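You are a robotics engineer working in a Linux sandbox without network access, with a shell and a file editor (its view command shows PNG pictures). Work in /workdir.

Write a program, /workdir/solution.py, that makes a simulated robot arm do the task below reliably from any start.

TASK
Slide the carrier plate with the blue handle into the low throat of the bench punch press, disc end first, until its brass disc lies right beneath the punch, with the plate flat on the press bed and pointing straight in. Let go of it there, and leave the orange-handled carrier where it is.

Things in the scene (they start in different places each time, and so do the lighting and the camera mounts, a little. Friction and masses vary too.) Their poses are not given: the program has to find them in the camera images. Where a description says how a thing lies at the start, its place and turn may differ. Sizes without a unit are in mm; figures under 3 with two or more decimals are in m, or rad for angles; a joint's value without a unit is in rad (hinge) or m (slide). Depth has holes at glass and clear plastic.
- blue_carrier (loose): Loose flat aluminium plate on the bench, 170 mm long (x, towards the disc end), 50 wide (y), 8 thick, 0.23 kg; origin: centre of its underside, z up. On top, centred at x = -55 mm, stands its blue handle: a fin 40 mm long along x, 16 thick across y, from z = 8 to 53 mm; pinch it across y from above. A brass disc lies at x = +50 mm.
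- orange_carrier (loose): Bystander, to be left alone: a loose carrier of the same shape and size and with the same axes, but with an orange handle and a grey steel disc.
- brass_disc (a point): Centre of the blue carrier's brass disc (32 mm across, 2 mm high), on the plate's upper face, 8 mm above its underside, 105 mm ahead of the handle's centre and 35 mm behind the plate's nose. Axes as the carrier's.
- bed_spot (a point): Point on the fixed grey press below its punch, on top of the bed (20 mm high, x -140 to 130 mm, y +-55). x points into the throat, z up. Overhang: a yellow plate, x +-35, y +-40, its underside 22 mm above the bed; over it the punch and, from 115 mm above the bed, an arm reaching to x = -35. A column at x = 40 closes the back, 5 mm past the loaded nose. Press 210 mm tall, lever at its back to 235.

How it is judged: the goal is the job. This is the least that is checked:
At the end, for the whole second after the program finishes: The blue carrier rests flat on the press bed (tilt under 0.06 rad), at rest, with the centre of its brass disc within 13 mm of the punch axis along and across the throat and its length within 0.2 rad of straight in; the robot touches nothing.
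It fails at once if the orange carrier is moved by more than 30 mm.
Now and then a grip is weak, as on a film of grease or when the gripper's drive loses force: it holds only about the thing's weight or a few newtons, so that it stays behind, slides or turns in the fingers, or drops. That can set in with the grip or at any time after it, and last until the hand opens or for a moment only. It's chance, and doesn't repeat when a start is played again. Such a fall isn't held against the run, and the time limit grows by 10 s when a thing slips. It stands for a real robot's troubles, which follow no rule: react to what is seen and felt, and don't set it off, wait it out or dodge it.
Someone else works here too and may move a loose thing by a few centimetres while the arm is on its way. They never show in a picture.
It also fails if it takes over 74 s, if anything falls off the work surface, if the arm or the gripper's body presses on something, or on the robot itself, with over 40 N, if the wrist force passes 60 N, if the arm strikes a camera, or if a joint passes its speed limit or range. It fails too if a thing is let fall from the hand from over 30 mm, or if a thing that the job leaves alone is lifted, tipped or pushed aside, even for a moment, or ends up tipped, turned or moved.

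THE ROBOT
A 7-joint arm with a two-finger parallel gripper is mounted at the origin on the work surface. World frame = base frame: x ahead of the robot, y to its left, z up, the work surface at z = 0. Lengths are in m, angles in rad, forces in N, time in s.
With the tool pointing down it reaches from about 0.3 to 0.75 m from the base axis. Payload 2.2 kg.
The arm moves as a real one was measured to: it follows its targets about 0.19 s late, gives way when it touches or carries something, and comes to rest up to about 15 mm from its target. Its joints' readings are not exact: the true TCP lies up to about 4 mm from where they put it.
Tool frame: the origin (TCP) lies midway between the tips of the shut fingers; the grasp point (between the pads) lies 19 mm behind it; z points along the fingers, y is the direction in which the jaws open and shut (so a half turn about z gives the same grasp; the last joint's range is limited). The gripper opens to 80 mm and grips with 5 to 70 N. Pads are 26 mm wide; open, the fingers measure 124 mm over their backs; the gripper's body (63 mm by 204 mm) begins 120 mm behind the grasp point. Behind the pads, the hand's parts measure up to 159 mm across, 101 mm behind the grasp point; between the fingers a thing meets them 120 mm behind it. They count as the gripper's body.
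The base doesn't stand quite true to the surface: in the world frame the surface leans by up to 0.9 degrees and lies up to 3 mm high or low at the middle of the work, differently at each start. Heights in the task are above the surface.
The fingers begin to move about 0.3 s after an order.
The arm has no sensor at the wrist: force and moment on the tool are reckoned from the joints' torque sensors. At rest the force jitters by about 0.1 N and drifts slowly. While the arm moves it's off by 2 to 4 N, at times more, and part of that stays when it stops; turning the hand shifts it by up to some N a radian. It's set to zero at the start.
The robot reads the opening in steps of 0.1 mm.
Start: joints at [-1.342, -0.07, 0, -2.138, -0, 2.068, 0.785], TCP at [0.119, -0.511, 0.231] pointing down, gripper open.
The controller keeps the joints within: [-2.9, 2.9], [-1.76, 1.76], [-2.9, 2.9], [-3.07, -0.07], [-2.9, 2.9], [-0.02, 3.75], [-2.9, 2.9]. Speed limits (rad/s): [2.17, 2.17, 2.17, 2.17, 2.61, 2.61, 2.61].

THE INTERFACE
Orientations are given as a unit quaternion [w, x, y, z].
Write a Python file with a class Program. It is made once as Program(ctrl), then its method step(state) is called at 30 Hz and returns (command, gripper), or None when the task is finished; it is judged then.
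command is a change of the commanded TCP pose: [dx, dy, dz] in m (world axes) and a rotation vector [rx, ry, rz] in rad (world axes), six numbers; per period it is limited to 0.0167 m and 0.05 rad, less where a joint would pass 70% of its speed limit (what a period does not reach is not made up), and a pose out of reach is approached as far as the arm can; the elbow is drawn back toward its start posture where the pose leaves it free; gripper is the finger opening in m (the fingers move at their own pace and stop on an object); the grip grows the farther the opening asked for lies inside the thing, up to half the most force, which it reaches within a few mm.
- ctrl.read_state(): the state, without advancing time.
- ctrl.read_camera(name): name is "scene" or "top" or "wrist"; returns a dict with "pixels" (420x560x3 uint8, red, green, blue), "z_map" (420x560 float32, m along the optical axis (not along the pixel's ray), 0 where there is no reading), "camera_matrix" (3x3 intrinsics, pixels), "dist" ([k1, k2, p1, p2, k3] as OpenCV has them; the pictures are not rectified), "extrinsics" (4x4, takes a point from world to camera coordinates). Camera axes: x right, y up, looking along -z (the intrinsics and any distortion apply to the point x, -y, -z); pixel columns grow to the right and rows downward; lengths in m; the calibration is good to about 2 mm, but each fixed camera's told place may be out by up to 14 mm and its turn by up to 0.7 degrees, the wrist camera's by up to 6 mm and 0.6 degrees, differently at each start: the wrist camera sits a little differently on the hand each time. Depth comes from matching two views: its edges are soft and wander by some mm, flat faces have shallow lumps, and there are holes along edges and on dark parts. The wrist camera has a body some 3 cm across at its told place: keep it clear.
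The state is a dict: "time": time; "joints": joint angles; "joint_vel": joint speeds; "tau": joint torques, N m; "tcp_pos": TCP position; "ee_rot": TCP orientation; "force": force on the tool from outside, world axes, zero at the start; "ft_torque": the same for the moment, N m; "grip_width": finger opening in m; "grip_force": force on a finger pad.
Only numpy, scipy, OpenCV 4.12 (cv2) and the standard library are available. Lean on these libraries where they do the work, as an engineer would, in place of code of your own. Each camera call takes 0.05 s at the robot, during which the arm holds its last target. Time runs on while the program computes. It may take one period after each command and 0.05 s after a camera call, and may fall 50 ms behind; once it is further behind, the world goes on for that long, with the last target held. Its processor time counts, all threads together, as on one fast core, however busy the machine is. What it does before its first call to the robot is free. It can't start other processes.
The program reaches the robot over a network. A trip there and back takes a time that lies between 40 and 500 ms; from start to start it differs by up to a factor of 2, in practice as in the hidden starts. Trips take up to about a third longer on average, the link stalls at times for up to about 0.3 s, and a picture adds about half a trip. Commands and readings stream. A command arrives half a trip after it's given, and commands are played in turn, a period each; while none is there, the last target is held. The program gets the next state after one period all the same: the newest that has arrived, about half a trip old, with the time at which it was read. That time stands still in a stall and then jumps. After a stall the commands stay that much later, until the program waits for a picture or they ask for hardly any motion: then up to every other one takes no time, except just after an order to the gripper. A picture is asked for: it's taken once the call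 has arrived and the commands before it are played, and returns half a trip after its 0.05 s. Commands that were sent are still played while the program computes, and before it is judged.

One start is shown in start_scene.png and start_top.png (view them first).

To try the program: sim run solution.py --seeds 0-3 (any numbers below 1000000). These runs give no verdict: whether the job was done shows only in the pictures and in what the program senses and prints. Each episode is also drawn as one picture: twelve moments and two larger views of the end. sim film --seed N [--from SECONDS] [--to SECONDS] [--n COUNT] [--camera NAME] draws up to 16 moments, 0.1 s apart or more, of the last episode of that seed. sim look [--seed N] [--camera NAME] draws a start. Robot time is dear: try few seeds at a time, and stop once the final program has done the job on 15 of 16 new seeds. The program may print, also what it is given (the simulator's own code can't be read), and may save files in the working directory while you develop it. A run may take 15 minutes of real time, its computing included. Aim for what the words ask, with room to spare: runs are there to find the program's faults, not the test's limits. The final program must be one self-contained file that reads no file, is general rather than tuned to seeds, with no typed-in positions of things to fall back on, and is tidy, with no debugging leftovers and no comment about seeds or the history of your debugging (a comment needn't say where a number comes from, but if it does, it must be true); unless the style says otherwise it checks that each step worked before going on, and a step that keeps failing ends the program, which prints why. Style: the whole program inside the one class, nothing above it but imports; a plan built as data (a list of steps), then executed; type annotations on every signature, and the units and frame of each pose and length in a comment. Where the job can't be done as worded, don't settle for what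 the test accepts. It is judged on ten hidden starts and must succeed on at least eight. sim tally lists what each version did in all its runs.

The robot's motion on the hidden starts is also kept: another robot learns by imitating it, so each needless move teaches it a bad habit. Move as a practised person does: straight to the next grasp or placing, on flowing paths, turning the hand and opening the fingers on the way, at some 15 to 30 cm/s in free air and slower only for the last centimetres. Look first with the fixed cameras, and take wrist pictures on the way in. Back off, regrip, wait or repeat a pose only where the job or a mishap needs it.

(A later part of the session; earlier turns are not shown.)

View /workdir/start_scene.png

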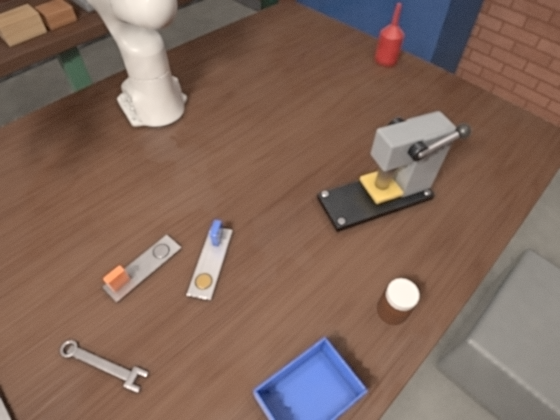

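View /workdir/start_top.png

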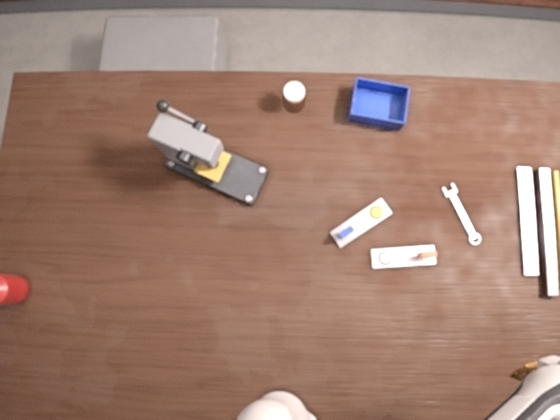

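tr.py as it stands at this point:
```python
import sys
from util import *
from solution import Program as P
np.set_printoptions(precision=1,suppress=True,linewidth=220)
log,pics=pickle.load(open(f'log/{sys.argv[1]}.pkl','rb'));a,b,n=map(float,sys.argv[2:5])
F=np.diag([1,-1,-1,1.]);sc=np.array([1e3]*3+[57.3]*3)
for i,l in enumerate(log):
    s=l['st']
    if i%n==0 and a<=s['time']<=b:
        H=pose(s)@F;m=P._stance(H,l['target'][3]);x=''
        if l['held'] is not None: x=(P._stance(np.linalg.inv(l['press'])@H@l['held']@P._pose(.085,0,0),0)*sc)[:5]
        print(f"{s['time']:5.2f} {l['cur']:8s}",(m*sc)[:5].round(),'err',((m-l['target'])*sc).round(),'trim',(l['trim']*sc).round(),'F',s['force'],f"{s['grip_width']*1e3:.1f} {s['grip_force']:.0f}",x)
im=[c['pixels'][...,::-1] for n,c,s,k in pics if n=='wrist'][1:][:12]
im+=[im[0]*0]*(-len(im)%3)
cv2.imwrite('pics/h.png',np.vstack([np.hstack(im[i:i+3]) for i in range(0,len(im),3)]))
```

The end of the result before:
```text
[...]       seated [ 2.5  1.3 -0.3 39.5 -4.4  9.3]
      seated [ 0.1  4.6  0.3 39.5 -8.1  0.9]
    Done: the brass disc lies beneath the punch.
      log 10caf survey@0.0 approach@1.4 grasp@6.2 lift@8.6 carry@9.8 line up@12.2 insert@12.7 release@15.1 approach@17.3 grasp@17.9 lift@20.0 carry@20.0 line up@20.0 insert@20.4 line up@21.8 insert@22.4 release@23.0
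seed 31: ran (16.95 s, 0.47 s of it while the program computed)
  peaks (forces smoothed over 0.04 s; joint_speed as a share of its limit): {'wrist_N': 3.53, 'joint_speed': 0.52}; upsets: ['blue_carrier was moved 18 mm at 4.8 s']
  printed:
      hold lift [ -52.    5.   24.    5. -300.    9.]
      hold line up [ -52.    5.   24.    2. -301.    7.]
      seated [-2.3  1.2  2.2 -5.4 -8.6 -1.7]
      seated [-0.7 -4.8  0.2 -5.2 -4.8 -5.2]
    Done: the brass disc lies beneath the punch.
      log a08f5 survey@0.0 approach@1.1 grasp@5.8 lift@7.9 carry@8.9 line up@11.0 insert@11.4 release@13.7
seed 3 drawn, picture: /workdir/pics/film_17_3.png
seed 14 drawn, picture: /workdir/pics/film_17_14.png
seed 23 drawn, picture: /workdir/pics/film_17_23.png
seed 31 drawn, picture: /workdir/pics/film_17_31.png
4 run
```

```bash
cd /workdir; python3 tr.py 10caf 12 17 3; python3 tr.py 7c5ad 9.5 21 3
```

View /workdir/pics/h.png

```text
12.05 carry    [573. -78.  94.  98.  -9.] err [ 91. -50.  -0.  36.   1.   1.] trim [-3.  3. 10.  1.  0. -1.] F [-5.  -0.6 -2.7] 14.1 35 [-91.9 -25.3  52.6  36.4   1. ]
12.13 carry    [561. -73.  94.  92.  -9.] err [ 80. -46.  -1.  30.   1.   1.] trim [-3.  3. 10.  1.  0. -1.] F [-6.4 -0.4 -2.5] 14.1 35 [-85.6 -24.3  51.9  30.3   1.1]
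12.74 insert   [477. -25.  95.  65.  -8.] err [-4.  1.  2.  3.  1.  1.] trim [-1.  3. 10.  0. -0. -1.] F [-6.1  2.  -3.6] 14.1 35 [-62.2  17.7  44.9   3.7   0.9]
12.78 insert   [476. -25.  96.  65.  -8.] err [-5.  2.  6.  3.  1.  1.] trim [ 0.  2. 10. -1. -1. -1.] F [-5.9  2.5 -4.1] 14.1 35 [-62.7  18.1  45.5   3.5   0.8]
12.78 insert   [476. -25.  96.  65.  -8.] err [-6.  3. 12.  3.  1.  0.] trim [ 1.  2.  9. -1. -1. -1.] F [-5.9  2.5 -4.1] 14.1 35 [-62.7  18.1  45.5   3.5   0.8]
13.07 insert   [475. -25.  97.  64.  -8.] err [-7.  5. 21.  3.  1.  0.] trim [ 2.  2.  9. -1. -1. -1.] F [-6.   2.8 -4.8] 14.1 35 [-63.   17.6  46.5   3.1   0.8]
13.16 insert   [475. -25.  97.  64.  -8.] err [-8.  7. 29.  3.  1.  0.] trim [ 2.  2.  8. -1. -1. -1.] F [-6.3  3.1 -4.6] 14.1 35 [-63.   17.5  46.6   3.1   0.8]
13.23 insert   [475. -25.  97.  64.  -8.] err [-8.  8. 38.  3.  1. -0.] trim [ 3.  2.  8. -1. -1. -1.] F [-6.   2.4 -4.2] 14.1 35 [-62.6  16.8  46.8   2.9   0.7]
13.36 insert   [477. -25.  96.  63.  -9.] err [-8.  5. 46.  2.  0. -0.] trim [ 3.  2.  7. -2. -1. -1.] F [-7.5  1.7 -3.3] 14.1 35 [-61.7  13.1  47.5   2.    0.2]
13.43 insert   [478. -26.  96.  63.  -9.] err [-12.  -3.  46.   2.   0.  -0.] trim [ 3.  2.  7. -1. -1. -1.] F [-8.   0.8 -3.4] 14.1 35 [-61.8  11.3  47.4   1.5  -0. ]
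13.49 insert   [478. -27.  95.  62.  -9.] err [-16. -12.  45.   1.  -0.  -1.] trim [ 3.  2.  6. -1. -1. -1.] F [-7.9  1.3 -3.1] 14.1 35 [-62.4   9.8  46.7   1.1  -0.2]
13.60 insert   [478. -28.  90.  62.  -9.] err [-20. -21.  42.   1.  -0.  -1.] trim [ 3.  2.  5. -1. -1. -1.] F [-7.3  2.3 -2.7] 14.1 35 [-63.6   7.7  42.8   0.4  -0.3]
13.76 insert   [478. -31.  79.  61. -10.] err [-24. -32.  30.  -0.  -0.  -1.] trim [ 4.  2.  5. -1. -1. -1.] F [-6.7  1.1 -3. ] 14.1 35 [-65.3   4.3  31.   -0.6  -0.3]
13.86 insert   [478. -32.  69.  60.  -9.] err [-28. -41.  21.  -1.  -0.  -1.] trim [ 5.  2.  5. -1. -1. -1.] F [-6.8  0.8 -1.3] 14.1 35 [-66.1   2.   21.4  -1.2  -0.3]
13.95 insert   [478. -32.  61.  60.  -9.] err [-33. -49.  13.  -1.  -0.  -0.] trim [ 6.  2.  6. -0. -1. -1.] F [-8.3 -1.1 -2.2] 14.1 35 [-66.3   1.6  12.4  -1.5  -0.1]
14.01 insert   [478. -31.  56.  60.  -9.] err [-37. -55.   8.  -1.  -0.  -0.] trim [ 7.  3.  6. -0. -1. -1.] F [-7.6 -1.9 -1.9] 14.1 35 [-65.1   2.8   7.5  -1.3   0. ]
14.13 insert   [480. -23.  51.  61.  -9.] err [-39. -56.   3.  -1.   0.  -0.] trim [ 9.  3.  7. -0. -1. -1.] F [-8.5  0.2 -3.4] 14.1 35 [-57.5   6.4   2.   -0.6   0.1]
14.26 insert   [486. -12.  50.  61.  -9.] err [-38. -52.   3.  -0.  -0.  -0.] trim [10.  2.  7. -1. -1. -1.] F [-8.9  0.7 -5. ] 14.1 35 [-44.7   7.5   2.   -0.2  -0. ]
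14.35 insert   [492.  -3.  51.  61.  -9.] err [-35. -50.   4.  -0.  -0.  -0.] trim [11.  2.  6. -1. -1. -1.] F [-9.1  1.  -3.4] 14.1 35 [-34.3   7.1   3.2  -0.1  -0.2]
14.46 insert   [498.   7.  52.  61. -10.] err [-31. -44.   5.   0.  -0.  -0.] trim [11.  2.  5. -1. -1. -1.] F [-8.1  1.7 -2.6] 14.1 35 [-22.7   6.5   4.5   0.1  -0.4]
14.55 insert   [503.  14.  52.  61. -10.] err [-27. -39.   5.   0.  -1.  -0.] trim [11.  2.  4. -1. -1. -0.] F [-7.   1.4 -2.3] 14.1 35 [-13.4   6.    5.2   0.2  -0.6]
14.66 insert   [509.  23.  52.  62. -10.] err [-22. -31.   5.   0.  -1.  -0.] trim [11.  2.  3. -1. -1. -0.] F [-8.1  1.4 -2. ] 14.1 35 [-2.6  5.1  5.9  0.3 -0.8]
14.76 insert   [515.  31.  52.  61. -10.] err [-16. -23.   6.   0.  -1.  -0.] trim [11.  2.  3. -1. -0. -0.] F [-8.8  0.1 -4.7] 14.1 35 [ 7.4  3.5  6.6  0.1 -1. ]
14.86 insert   [521.  39.  52.  61. -10.] err [-11. -15.   6.  -0.  -1.  -0.] trim [11.  2.  2. -1. -0. -0.] F [-6.7  0.4 -3. ] 14.1 35 [17.   1.8  7.2 -0.1 -1.2]
14.96 insert   [525.  46.  51.  61. -10.] err [-6. -8.  5. -0. -1. -0.] trim [12.  2.  2. -1. -0. -0.] F [-6.1  0.6 -3.2] 14.1 35 [25.2  0.5  6.8 -0.3 -1.2]
15.06 insert   [529.  51.  50.  61. -10.] err [-3. -3.  4. -0. -1. -0.] trim [12.  2.  1. -1.  0. -0.] F [-6.  -0.2 -3.4] 14.1 35 [31.1 -0.3  5.3 -0.4 -1.2]
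15.17 release  [531.  54.  48.  61. -10.] err [-0. -0.  2. -0. -1. -0.] trim [12.  2.  1. -0.  0. -0.] F [-6.7  0.8 -1.3] 14.1 35 
15.22 release  [532.  55.  48.  61. -10.] err [ 1.  0.  2. -0. -1. -0.] trim [11.  1.  1. -0.  0. -0.] F [-6.7  0.9 -1.5] 14.1 35 
15.33 release  [534.  55.  48.  61. -10.] err [ 3.  1.  2. -0. -1. -0.] trim [10.  1.  1. -0.  1. -0.] F [-7.6  2.3  0.1] 14.1 35 
15.45 release  [535.  55.  48.  61. -10.] err [ 4.  0.  2. -0. -1. -0.] trim [ 9.  1.  0. -0.  1. -0.] F [-7.6  2.1  0.1] 14.1 35 
15.54 release  [536.  55.  48.  61. -10.] err [ 4.  1.  2. -0. -1. -0.] trim [ 8.  1.  0. -0.  1. -0.] F [-7.9  2.6  0.1] 14.1 35 
15.65 release  [536.  55.  48.  61. -10.] err [ 5.  1.  2. -0. -1. -0.] trim [ 8.  1. -0. -0.  1. -0.] F [-8.6  2.5 -0.1] 14.1 35 
15.77 release  [537.  56.  48.  61. -10.] err [ 6.  1.  2. -0. -0. -1.] trim [ 7.  1. -0. -0.  1.  0.] F [-8.9  2.  -0.4] 14.1 35 
15.87 release  [537.  56.  48.  61. -10.] err [ 6.  1.  2. -0. -0. -1.] trim [ 6.  0. -1. -0.  1.  0.] F [-8.3  2.  -1.8] 15.8 4 
15.95 release  [537.  56.  48.  61.  -9.] err [ 6.  2. -0. -0. -0. -1.] trim [ 5.  0. -1. -0.  1.  0.] F [-8.5  1.7 -0.1] 22.6 0 
16.01 release  [537.  56.  48.  61.  -9.] err [ 7.  4. -7.  0. -0. -1.] trim [ 4. -0. -1. -0.  1.  0.] F [-8.4  1.5 -0.5] 28.2 0 
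16.14 release  [537.  56.  48.  61.  -9.] err [  9.   7. -20.   0.  -0.  -1.] trim [ 4. -0. -1. -0.  1.  0.] F [-7.8  1.4 -0.4] 41.4 0 
16.20 release  [537.  56.  48.  61.  -9.] err [ 12.  12. -38.   0.  -0.  -1.] trim [ 3. -1. -2. -0.  1.  0.] F [-7.8  1.6 -0.3] 46.8 0 
16.32 release  [536.  56.  48.  61.  -9.] err [ 14.  17. -57.   0.  -0.  -1.] trim [ 2. -1. -2. -0.  1.  1.] F [-7.4  1.2 -0.4] 49.7 0 
16.45 release  [536.  56.  47.  61.  -9.] err [ 16.  20. -70.   0.  -0.  -0.] trim [ 2. -1. -1. -0.  1.  1.] F [-6.8  1.7 -0.1] 50.0 0 
16.52 release  [535.  56.  47.  61.  -9.] err [ 16.  21. -77.   0.  -0.  -0.] trim [ 1. -1. -1. -0.  1.  1.] F [-6.5  1.8  0.1] 50.0 0 
16.66 release  [534.  54.  48.  61.  -9.] err [ 15.  20. -78.  -0.   0.  -0.] trim [ 2. -1.  0. -0.  1.  0.] F [-6.1  3.1 -2.8] 50.0 0 
 9.54 carry    [505.  12.  89.  19. -17.] err [-27. -30.  -1. -43.   1.   1.] trim [ 1.  3.  9. -0. -1.  1.] F [-0.4 -0.1 -4.1] 14.4 35 [-219.3  -72.1   41.6  -77.1    1.6]
 9.64 carry    [506.  16.  91.  25. -17.] err [-31. -31.   1. -44.   1.   1.] trim [ 1.  3.  9. -0. -1.  1.] F [-0.8 -0.6 -3.6] 14.4 35 [-201.   -69.2   43.8  -70.7    1.4]
 9.72 carry    [508.  18.  93.  29. -17.] err [-34. -33.   2. -48.   0.   1.] trim [ 2.  3.  9. -0. -1.  1.] F [-1.2 -1.2 -2.5] 14.4 35 [-189.4  -67.6   46.2  -66.6    1.2]
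 9.84 carry    [510.  24.  95.  37. -17.] err [-37. -33.   5. -47.   0.   1.] trim [ 2.  3.  8. -0. -1.  1.] F [-0.6 -1.  -4.5] 14.4 35 [-168.2  -62.8   49.   -59.     1.1]
 9.93 carry    [513.  29.  96.  43. -17.] err [-39. -32.   6. -47.   0.   1.] trim [ 3.  3.  8. -0. -1.  1.] F [-1.5  0.  -4. ] 14.4 35 [-150.4  -57.7   50.3  -52.6    1. ]
10.03 carry    [517.  35.  97.  50. -17.] err [-38. -29.   7. -44.   0.   1.] trim [ 3.  3.  8. -0. -1.  0.] F [-0.6  1.6 -4. ] 14.4 35 [-132.2  -51.1   51.3  -45.3    1. ]
10.14 carry    [522.  40.  98.  58. -17.] err [-35. -25.   8. -37.   0.   1.] trim [ 4.  3.  7. -0. -1.  0.] F [-1.3 -1.4 -3. ] 14.4 35 [-115.6  -43.    51.8  -37.4    1.1]
10.24 line up  [528.  44.  99.  66. -17.] err [-29. -21.   8. -30.   0.   1.] trim [ 4.  3.  7. -0. -1.  0.] F [-1.2 -0.3 -2.6] 14.4 35 [-83.1 -29.7  53.6 -29.6   1. ]
10.68 insert   [549.  55.  92.  81. -17.] err [ -8.  -9.   4. -15.   0.   0.] trim [ 3.  3.  7. -0. -1.  0.] F [-0.8  1.2 -1.8] 14.4 35 [-59.4 -19.4  47.9 -14.4   0.8]
10.78 insert   [550.  55.  91.  81. -17.] err [ -8.  -7.   6. -15.   0.   0.] trim [ 3.  3.  7.  0. -1.  0.] F [-1.8  1.6 -2.4] 14.4 35 [-59.3 -19.3  46.4 -14.1   0.8]
10.88 insert   [550.  55.  91.  82. -17.] err [ -9.  -4.  11. -14.   0.   0.] trim [ 3.  4.  7.  1. -1.  0.] F [-1.4  1.8 -1.9] 14.4 35 [-59.2 -19.1  46.1 -13.9   0.8]
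10.99 insert   [550.  55.  91.  82. -17.] err [-11.   1.  19. -14.   0.  -0.] trim [ 5.  6.  7.  2. -1.  0.] F [-0.9  2.  -1.9] 14.4 35 [-59.1 -18.9  46.2 -13.8   0.7]
11.08 insert   [550.  54.  90.  82. -17.] err [-12.   4.  26. -14.   1.  -0.] trim [ 6.  8.  7.  4. -1.  0.] F [-1.   2.4 -1.7] 14.4 35 [-59.7 -18.3  45.4 -13.7   0.7]
11.18 insert   [550.  52.  87.  82. -17.] err [-14.   6.  31. -13.   1.  -0.] trim [ 8. 11.  8.  6. -1.  0.] F [-1.8  2.5 -2. ] 14.4 35 [-61.5 -16.9  42.9 -13.3   0.7]
11.28 insert   [550.  50.  83.  83. -17.] err [-14.   3.  35. -12.   1.  -0.] trim [ 9. 13.  9.  8. -1. -0.] F [ 0.3  3.1 -2.1] 14.4 35 [-63.9 -14.8  38.2 -12.4   0.8]
11.38 insert   [551.  47.  77.  84. -17.] err [-13.  -7.  33. -11.   1.  -0.] trim [10. 15. 10. 10. -1. -0.] F [-0.1  1.6 -2.9] 14.4 35 [-66.  -13.   32.3 -11.1   0.8]
11.49 insert   [554.  44.  68.  86. -17.] err [ -9. -19.  25.  -9.   1.   0.] trim [10. 16. 10. 11. -1. -0.] F [-0.1  0.6 -1.1] 14.4 35 [-68.1 -11.4  23.6  -9.4   0.8]
11.57 insert   [556.  43.  62.  87. -17.] err [ -7. -29.  19.  -8.   1.   0.] trim [11. 16. 11. 11. -1. -0.] F [ 0.2 -0.3 -0.9] 14.4 35 [-68.5 -10.6  17.9  -8.1   0.7]
11.69 insert   [559.  45.  53.  89. -17.] err [ -3. -36.  10.  -6.   1.   0.] trim [11. 16. 12. 11. -1. -0.] F [ 1.  -0.2 -2.8] 14.4 35 [-65.8  -9.5   8.8  -6.3   0.7]
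11.79 insert   [561.  52.  49.  90. -17.] err [ -1. -38.   6.  -5.   0.   0.] trim [11. 14. 12. 11. -2. -0.] F [ 0.2 -2.1 -4.3] 14.4 35 [-58.5  -8.5   4.7  -5.    0.5]
11.88 insert   [562.  62.  47.  91. -18.] err [  1. -37.   5.  -4.   0.   0.] trim [11. 13. 11. 11. -2. -0.] F [ 0.5 -0.2 -4.4] 14.4 35 [-48.5  -8.1   4.1  -4.1   0.2]
11.99 insert   [563.  74.  48.  92. -18.] err [  2. -34.   6.  -3.  -0.   0.] trim [11. 13. 10. 11. -1. -0.] F [-0.1 -0.4 -4.5] 14.4 35 [-36.   -7.    5.8  -3.   -0.1]
12.09 insert   [562.  84.  49.  93. -18.] err [  2. -33.   7.  -2.  -0.   0.] trim [11. 13.  9. 11. -1. -0.] F [ 0.5  0.4 -3.6] 14.4 35 [-26.3  -5.6   7.5  -2.2  -0.4]
12.18 insert   [562.  90.  49.  94. -19.] err [  2. -36.   8.  -2.  -1.   0.] trim [11. 12.  7. 11. -1. -0.] F [-0.1  0.3 -3.5] 14.4 35 [-19.6  -3.9   8.2  -1.6  -0.6]
12.28 insert   [560.  98.  49.  94. -19.] err [  2. -35.   8.  -1.  -1.   0.] trim [11. 12.  6. 11. -1. -0.] F [ 0.5 -0.7 -3. ] 14.4 35 [-11.4  -2.2   9.   -1.3  -0.8]
12.38 insert   [559. 107.  49.  94. -19.] err [  1. -33.   8.  -1.  -1.   0.] trim [11. 12.  5. 11. -1. -1.] F [ 0.1 -0.4 -2.4] 14.4 35 [-3.2 -1.   9.6 -1.1 -1.1]
12.49 insert   [559. 116.  49.  94. -19.] err [  0. -27.   8.  -1.  -1.   0.] trim [12. 12.  4. 11. -1. -1.] F [ 0.9  0.5 -2.9] 14.4 35 [ 6.1 -1.1  9.5 -1.1 -1.2]
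12.59 insert   [559. 125.  48.  94. -19.] err [  1. -20.   7.  -1.  -1.   0.] trim [12. 11.  3. 11. -0. -1.] F [ 1.3 -0.3 -3.3] 14.4 35 [14.9 -1.8  8.5 -1.1 -1.2]
12.69 insert   [559. 133.  46.  94. -19.] err [  1. -12.   5.  -1.  -1.   0.] trim [12. 11.  3. 11. -0. -1.] F [ 0.4 -0.3 -2. ] 14.4 35 [23.2 -2.6  7.1 -1.2 -1.2]
12.76 insert   [559. 138.  46.  94. -19.] err [ 1. -7.  4. -1. -1.  0.] trim [11. 11.  2. 11.  0. -1.] F [ 0.4  1.1 -2.1] 14.4 35 [27.9 -3.2  6.1 -1.2 -1.1]
12.88 release  [560. 143.  44.  94. -19.] err [ 1. -2.  3. -1. -1.  0.] trim [11. 10.  2. 11.  0. -1.] F [-0.5  1.7 -1.5] 14.4 35 
12.97 release  [560. 146.  43.  94. -19.] err [ 2.  1.  2. -1. -1. -0.] trim [10. 10.  2. 11.  0. -1.] F [-1.1  1.8 -0.1] 14.4 35 
13.08 release  [561. 146.  43.  94. -19.] err [ 3.  1.  2. -1. -1. -0.] trim [10.  9.  1. 11.  1. -1.] F [-1.4  2.1 -1.8] 14.4 35 
13.16 release  [562. 147.  43.  94. -19.] err [ 3.  2.  2. -2. -1. -0.] trim [ 9.  9.  1. 11.  1. -1.] F [-1.3  2.  -1.4] 14.4 35 
13.29 release  [562. 146.  43.  94. -19.] err [ 4.  1.  2. -2. -1. -0.] trim [ 8.  9.  1. 11.  1. -1.] F [-1.6  2.6 -0.7] 14.4 35 
13.36 release  [562. 146.  43.  94. -19.] err [ 4.  1.  2. -2. -1. -0.] trim [ 8.  9.  0. 11.  1. -0.] F [-1.9  2.7 -0.5] 14.4 35 
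13.49 release  [562. 147.  43.  94. -18.] err [ 4.  2.  1. -2. -0. -0.] trim [ 7.  8.  0. 11.  1. -0.] F [-1.8  2.5  0.4] 21.3 0 
13.58 release  [562. 147.  43.  94. -18.] err [ 4.  4. -4. -2. -0. -0.] trim [ 7.  8. -0. 11.  1. -0.] F [-2.4  2.2  0.2] 30.1 0 
13.68 release  [562. 147.  43.  94. -18.] err [  4.   7. -15.  -1.  -0.  -0.] trim [ 6.  8. -0. 11.  1. -0.] F [-1.7  1.8  0.3] 40.0 0 
13.78 release  [562. 147.  43.  94. -18.] err [  3.  13. -32.  -1.  -0.  -0.] trim [ 5.  7. -1. 11.  1. -0.] F [-1.4  2.1  0.5] 48.3 0 
13.89 release  [562. 147.  42.  94. -18.] err [  3.  18. -51.  -1.  -0.  -0.] trim [ 5.  7. -1. 11.  1. -0.] F [-1.7  2.5  0.1] 49.9 0 
13.99 release  [563. 145.  44.  94. -18.] err [  3.  20. -65.  -1.   0.  -0.] trim [ 4.  7. -0. 11.  1. -0.] F [-0.8  3.2 -1. ] 50.0 0 
14.07 release  [565. 142.  47.  94. -18.] err [  5.  21. -70.  -1.   0.  -1.] trim [ 3.  8. -0. 11.  1. -0.] F [ 0.4  3.8 -3.4] 50.0 0 
14.19 release  [566. 137.  61.  94. -18.] err [  7.  16. -60.  -1.   0.  -1.] trim [ 2.  8.  0. 11.  1.  0.] F [-0.8  3.1 -3.4] 50.0 0 
14.28 approach [566. 132.  77.  94. -18.] err [  6.  10. -45.  -1.   0.  -1.] trim [ 1.  8.  0. 11.  1.  0.] F [-0.2  2.6 -3.2] 50.0 0 
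14.70 approach [562. 123. 121.  94. -18.] err [  0. -15.  -4.   5.  -0.  -2.] trim [ 0.  7. -1. 11.  1.  1.] F [ 0.9  0.9 -1.9] 50.0 0 
14.79 approach [562. 123. 121.  94. -18.] err [ -1. -21.  -3.   6.  -0.  -2.] trim [-0.  7. -1. 11.  1.  1.] F [ 1.1  0.8 -2.8] 50.0 0 
15.27 grasp    [557. 146. 121.  87. -18.] err [-6.  2. -0. -1. -0.  1.] trim [ 2.  6.  1. 11.  1.  0.] F [ 1.1 -0.2 -0.2] 50.0 0 
15.37 grasp    [557. 147. 121.  86. -18.] err [-6.  2.  7. -2. -0.  1.] trim [ 4.  5.  2. 11.  1.  0.] F [ 1.  -1.1 -0.5] 50.0 0 
15.47 grasp    [557. 146. 121.  86. -18.] err [-6.  2. 20. -2. -0.  1.] trim [ 4.  5.  2. 11.  1. -0.] F [ 0.8 -0.8 -0.3] 50.0 0 
15.55 grasp    [559. 146. 121.  86. -18.] err [-4.  1. 36. -2. -0.  1.] trim [ 5.  5.  2. 11.  1. -0.] F [ 0.6 -0.2 -0.2] 50.0 0 
15.65 grasp    [561. 145. 121.  86. -17.] err [-2.  1. 51. -2. -0.  1.] trim [ 4.  5.  2. 11.  1. -0.] F [-0.5  0.3  0.5] 50.0 0 
15.76 grasp    [562. 143. 116.  86. -17.] err [-2. -2. 58. -3.  0.  0.] trim [ 4.  6.  1. 11.  1. -0.] F [0.2 0.7 2.3] 50.0 0 
15.86 grasp    [561. 141. 106.  86. -17.] err [-2. -4. 57. -3.  0.  0.] trim [ 4.  7.  1. 11.  0. -0.] F [-1.   2.2  2.2] 50.0 0 
15.95 grasp    [560. 139.  92.  86. -16.] err [-3. -6. 48. -3.  1.  0.] trim [ 5.  8.  2. 11.  0. -0.] F [-0.9  2.   0.2] 50.0 0 
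16.07 grasp    [559. 138.  73.  86. -16.] err [-4. -7. 32. -2.  1.  0.] trim [ 5.  8.  2. 11.  0. -0.] F [-0.2  2.3 -0. ] 50.0 0 
16.07 grasp    [559. 138.  73.  86. -16.] err [-4. -7. 33. -2.  1.  0.] trim [ 6.  9.  2. 11. -0. -0.] F [-0.2  2.3 -0. ] 50.0 0 
16.07 grasp    [559. 138.  73.  86. -16.] err [-4. -7. 33. -2.  1.  0.] trim [ 7. 10.  3. 11. -0. -0.] F [-0.2  2.3 -0. ] 50.0 0 
16.37 grasp    [557. 139.  44.  86. -15.] err [-6. -6.  4. -2.  2.  1.] trim [ 8. 11.  3. 11. -1. -0.] F [ 0.9  0.1 -0.2] 50.0 0 
16.47 grasp    [557. 139.  42.  86. -15.] err [-6. -6.  3. -2.  2.  1.] trim [10. 12.  4. 11. -1. -1.] F [ 1.3 -0.6  0.4] 50.0 0 
16.57 grasp    [557. 139.  43.  86. -16.] err [-6. -5.  3. -2.  2.  1.] trim [10. 13.  4. 11. -1. -1.] F [ 0.7 -0.4 -0.1] 50.0 0 
16.66 grasp    [558. 140.  43.  86. -16.] err [-6. -5.  3. -2.  1.  1.] trim [11. 13.  3. 11. -1. -1.] F [ 0.8 -0.3 -0.6] 50.0 0 
16.76 grasp    [558. 141.  43.  86. -16.] err [-5. -4.  4. -2.  1.  1.] trim [11. 13.  2. 11. -1. -1.] F [ 0.4 -0.7 -0.2] 50.0 0 
16.87 grasp    [558. 142.  44.  86. -16.] err [-5. -3.  4. -2.  1.  0.] trim [12. 13.  1. 11. -1. -1.] F [ 0.  -1.5 -0.9] 50.0 0 
16.97 grasp    [559. 142.  44.  86. -17.] err [-4. -2.  5. -2.  1.  0.] trim [12. 14.  1. 11. -1. -1.] F [ 0.8 -1.4 -0.2] 44.6 0 
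17.05 grasp    [559. 142.  45.  86. -17.] err [-4. -2.  5. -2.  0.  0.] trim [13. 14. -0. 11. -1. -1.] F [ 0.6 -0.5 -0.8] 36.7 0 
17.14 grasp    [560. 143.  45.  86. -17.] err [-3. -2.  5. -2.  0.  0.] trim [13. 14. -1. 11. -1. -1.] F [ 0.4 -0.6 -0.4] 27.7 0 
17.27 grasp    [560. 143.  44.  86. -17.] err [-3. -2.  5. -2.  0.  0.] trim [13. 15. -2. 11. -1. -1.] F [-1.5  0.   4.4] 15.3 14 
17.78 insert   [564. 145.  44.  86. -17.] err [ 1.  0.  4. -3. -0. -0.] trim [13. 15. -3. 11. -1. -1.] F [-1.6 -0.1  2.5] 14.1 35 [ 35.8 -22.5   0.5  -7.3  -0.2]
17.89 insert   [564. 145.  44.  86. -17.] err [ 4.  2.  2. -6. -0. -0.] trim [13. 15. -5. 11. -1. -1.] F [-1.7 -0.   2.6] 14.1 35 [ 35.9 -22.7   0.6  -7.3  -0.2]
17.98 insert   [564. 145.  44.  86. -17.] err [ 5.  2.  1. -7. -0.  0.] trim [13. 14. -5. 11. -1. -1.] F [-1.9 -0.3  3.2] 14.1 35 [ 35.9 -22.7   0.6  -7.3  -0.2]
18.07 insert   [564. 145.  44.  87. -17.] err [ 5.  2.  1. -7. -0. -0.] trim [13. 14. -6. 11. -1. -1.] F [-1.  -0.5  2.5] 14.1 35 [ 36.1 -22.    0.6  -6.9  -0.3]
18.19 insert   [565. 145.  45.  89. -17.] err [ 6.  3.  1. -5. -0. -1.] trim [12. 14. -6. 11. -1. -1.] F [-1.3 -0.1  2.5] 14.1 35 [ 36.8 -19.3   0.9  -5.4  -0.4]
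18.27 insert   [565. 145.  45.  90. -18.] err [ 6.  3.  1. -4. -0. -1.] trim [12. 14. -7. 11. -1. -0.] F [-1.  -0.   3.2] 14.1 35 [ 37.1 -17.6   1.2  -4.4  -0.4]
18.38 insert   [565. 145.  45.  90. -18.] err [ 7.  3.  1. -3. -0. -1.] trim [11. 14. -7. 11. -1. -0.] F [-1.   0.1  2.3] 14.1 35 [ 37.3 -16.1   1.4  -3.7  -0.5]
18.48 insert   [565. 145.  45.  91. -18.] err [ 7.  3.  1. -3. -0. -1.] trim [10. 13. -7. 11. -1.  0.] F [-0.5 -0.4  2.4] 14.1 35 [ 37.5 -15.6   1.5  -3.5  -0.5]
18.58 insert   [565. 145.  45.  91. -18.] err [ 7.  3.  1. -3. -1. -1.] trim [10. 13. -7. 11. -1.  0.] F [-0.1 -0.7  2.5] 14.1 35 [ 37.6 -15.4   1.5  -3.4  -0.5]
18.68 insert   [565. 146.  45.  91. -18.] err [ 7.  3.  1. -3. -1. -1.] trim [ 9. 13. -7. 11. -1.  0.] F [-0.4 -0.8  2.6] 14.1 35 [ 37.6 -15.4   1.6  -3.4  -0.6]
18.78 insert   [565. 146.  45.  91. -18.] err [ 7.  3.  1. -3. -1. -1.] trim [ 9. 13. -7. 11. -1.  0.] F [-0.3 -0.9  2.5] 14.1 35 [ 37.7 -15.4   1.7  -3.4  -0.6]
18.88 insert   [565. 146.  45.  91. -18.] err [ 7.  3.  1. -3. -1. -1.] trim [ 8. 12. -7. 11. -1.  0.] F [ 0.1 -1.   2.9] 14.1 35 [ 37.7 -15.3   1.7  -3.4  -0.6]
18.98 insert   [565. 146.  45.  91. -18.] err [ 7.  3.  1. -3. -1. -1.] trim [ 7. 11. -7. 11. -1.  0.] F [ 0.  -0.9  2.7] 14.1 35 [ 37.8 -15.2   1.7  -3.4  -0.7]
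19.09 line up  [565. 146.  45.  91. -18.] err [ 7.  3.  1. -3. -1. -1.] trim [ 5. 11. -8. 11. -1.  1.] F [ 0.1 -0.6  2.8] 14.1 35 [ 37.  -18.7   0.9  -5.4  -0.4]
19.44 insert   [565. 146.  45.  91. -18.] err [ 5.  3.  1. -5. -0. -1.] trim [ 4. 10. -8. 11. -0.  1.] F [0.8 0.  4.6] 14.1 35 [ 37.1 -18.1   0.7  -5.3  -0.3]
19.56 insert   [565. 146.  45.  91. -18.] err [ 5.  3.  1. -5. -0. -1.] trim [ 3. 10. -8. 11. -0.  1.] F [ 0.6 -0.   4.5] 14.1 35 [ 37.1 -18.    0.7  -5.3  -0.3]
19.65 insert   [565. 146.  45.  91. -18.] err [ 5.  3.  1. -5. -0. -1.] trim [ 2.  9. -8. 11. -0.  1.] F [ 0.9 -0.3  4.5] 14.1 35 [ 37.1 -17.8   0.7  -5.3  -0.3]
19.75 insert   [563. 146.  44.  92. -18.] err [ 3.  3.  1. -4. -0. -0.] trim [ 1.  9. -8. 11. -0.  1.] F [ 2.  -0.1  2.9] 14.1 35 [ 37.5 -13.5   0.4  -4.3  -0.2]
20.10 release  [561. 145.  44.  93. -17.] err [ 1.  2.  1. -2. -0.  0.] trim [ 2.  8. -8. 11. -0.  1.] F [1.6 0.8 3.7] 14.1 35 
20.23 release  [561. 145.  44.  93. -17.] err [ 1.  2.  1. -2. -0.  0.] trim [ 3.  8. -9. 11. -0.  1.] F [1.6 0.8 3.8] 14.1 35 
20.31 release  [561. 145.  44.  93. -17.] err [ 1.  2.  1. -2. -0.  0.] trim [ 2.  7. -9. 11. -0.  1.] F [1.7 0.7 3.7] 14.1 35 
20.31 release  [561. 145.  44.  93. -17.] err [ 1.  2.  1. -2. -0.  0.] trim [ 2.  7. -9. 11. -0.  1.] F [1.7 0.7 3.7] 14.1 35 
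20.52 release  [561. 145.  44.  93. -17.] err [ 1.  2.  1. -2. -0.  0.] trim [ 2.  6. -9. 11. -0.  1.] F [1.4 1.3 3.6] 14.1 35 
20.62 release  [561. 145.  44.  93. -17.] err [ 1.  2.  1. -2. -0.  0.] trim [ 2.  6. -9. 11.  0.  1.] F [0.9 0.7 0.6] 16.4 1 
20.73 release  [559. 145.  42.  92. -17.] err [-1.  2. -4. -3. -0.  0.] trim [ 2.  6. -9. 11.  0.  1.] F [1.4 2.  0.2] 26.6 0 
20.82 release  [558. 144.  39.  92. -17.] err [ -2.   4. -14.  -3.  -0.   1.] trim [ 3.  6. -7. 11.  0.  1.] F [0.2 2.2 0.2] 35.6 0 
20.93 release  [557. 144.  37.  92. -17.] err [ -3.   7. -28.  -3.  -0.   1.] trim [ 3.  6. -6. 11.  0.  1.] F [0.4 2.2 0.7] 45.6 0
```

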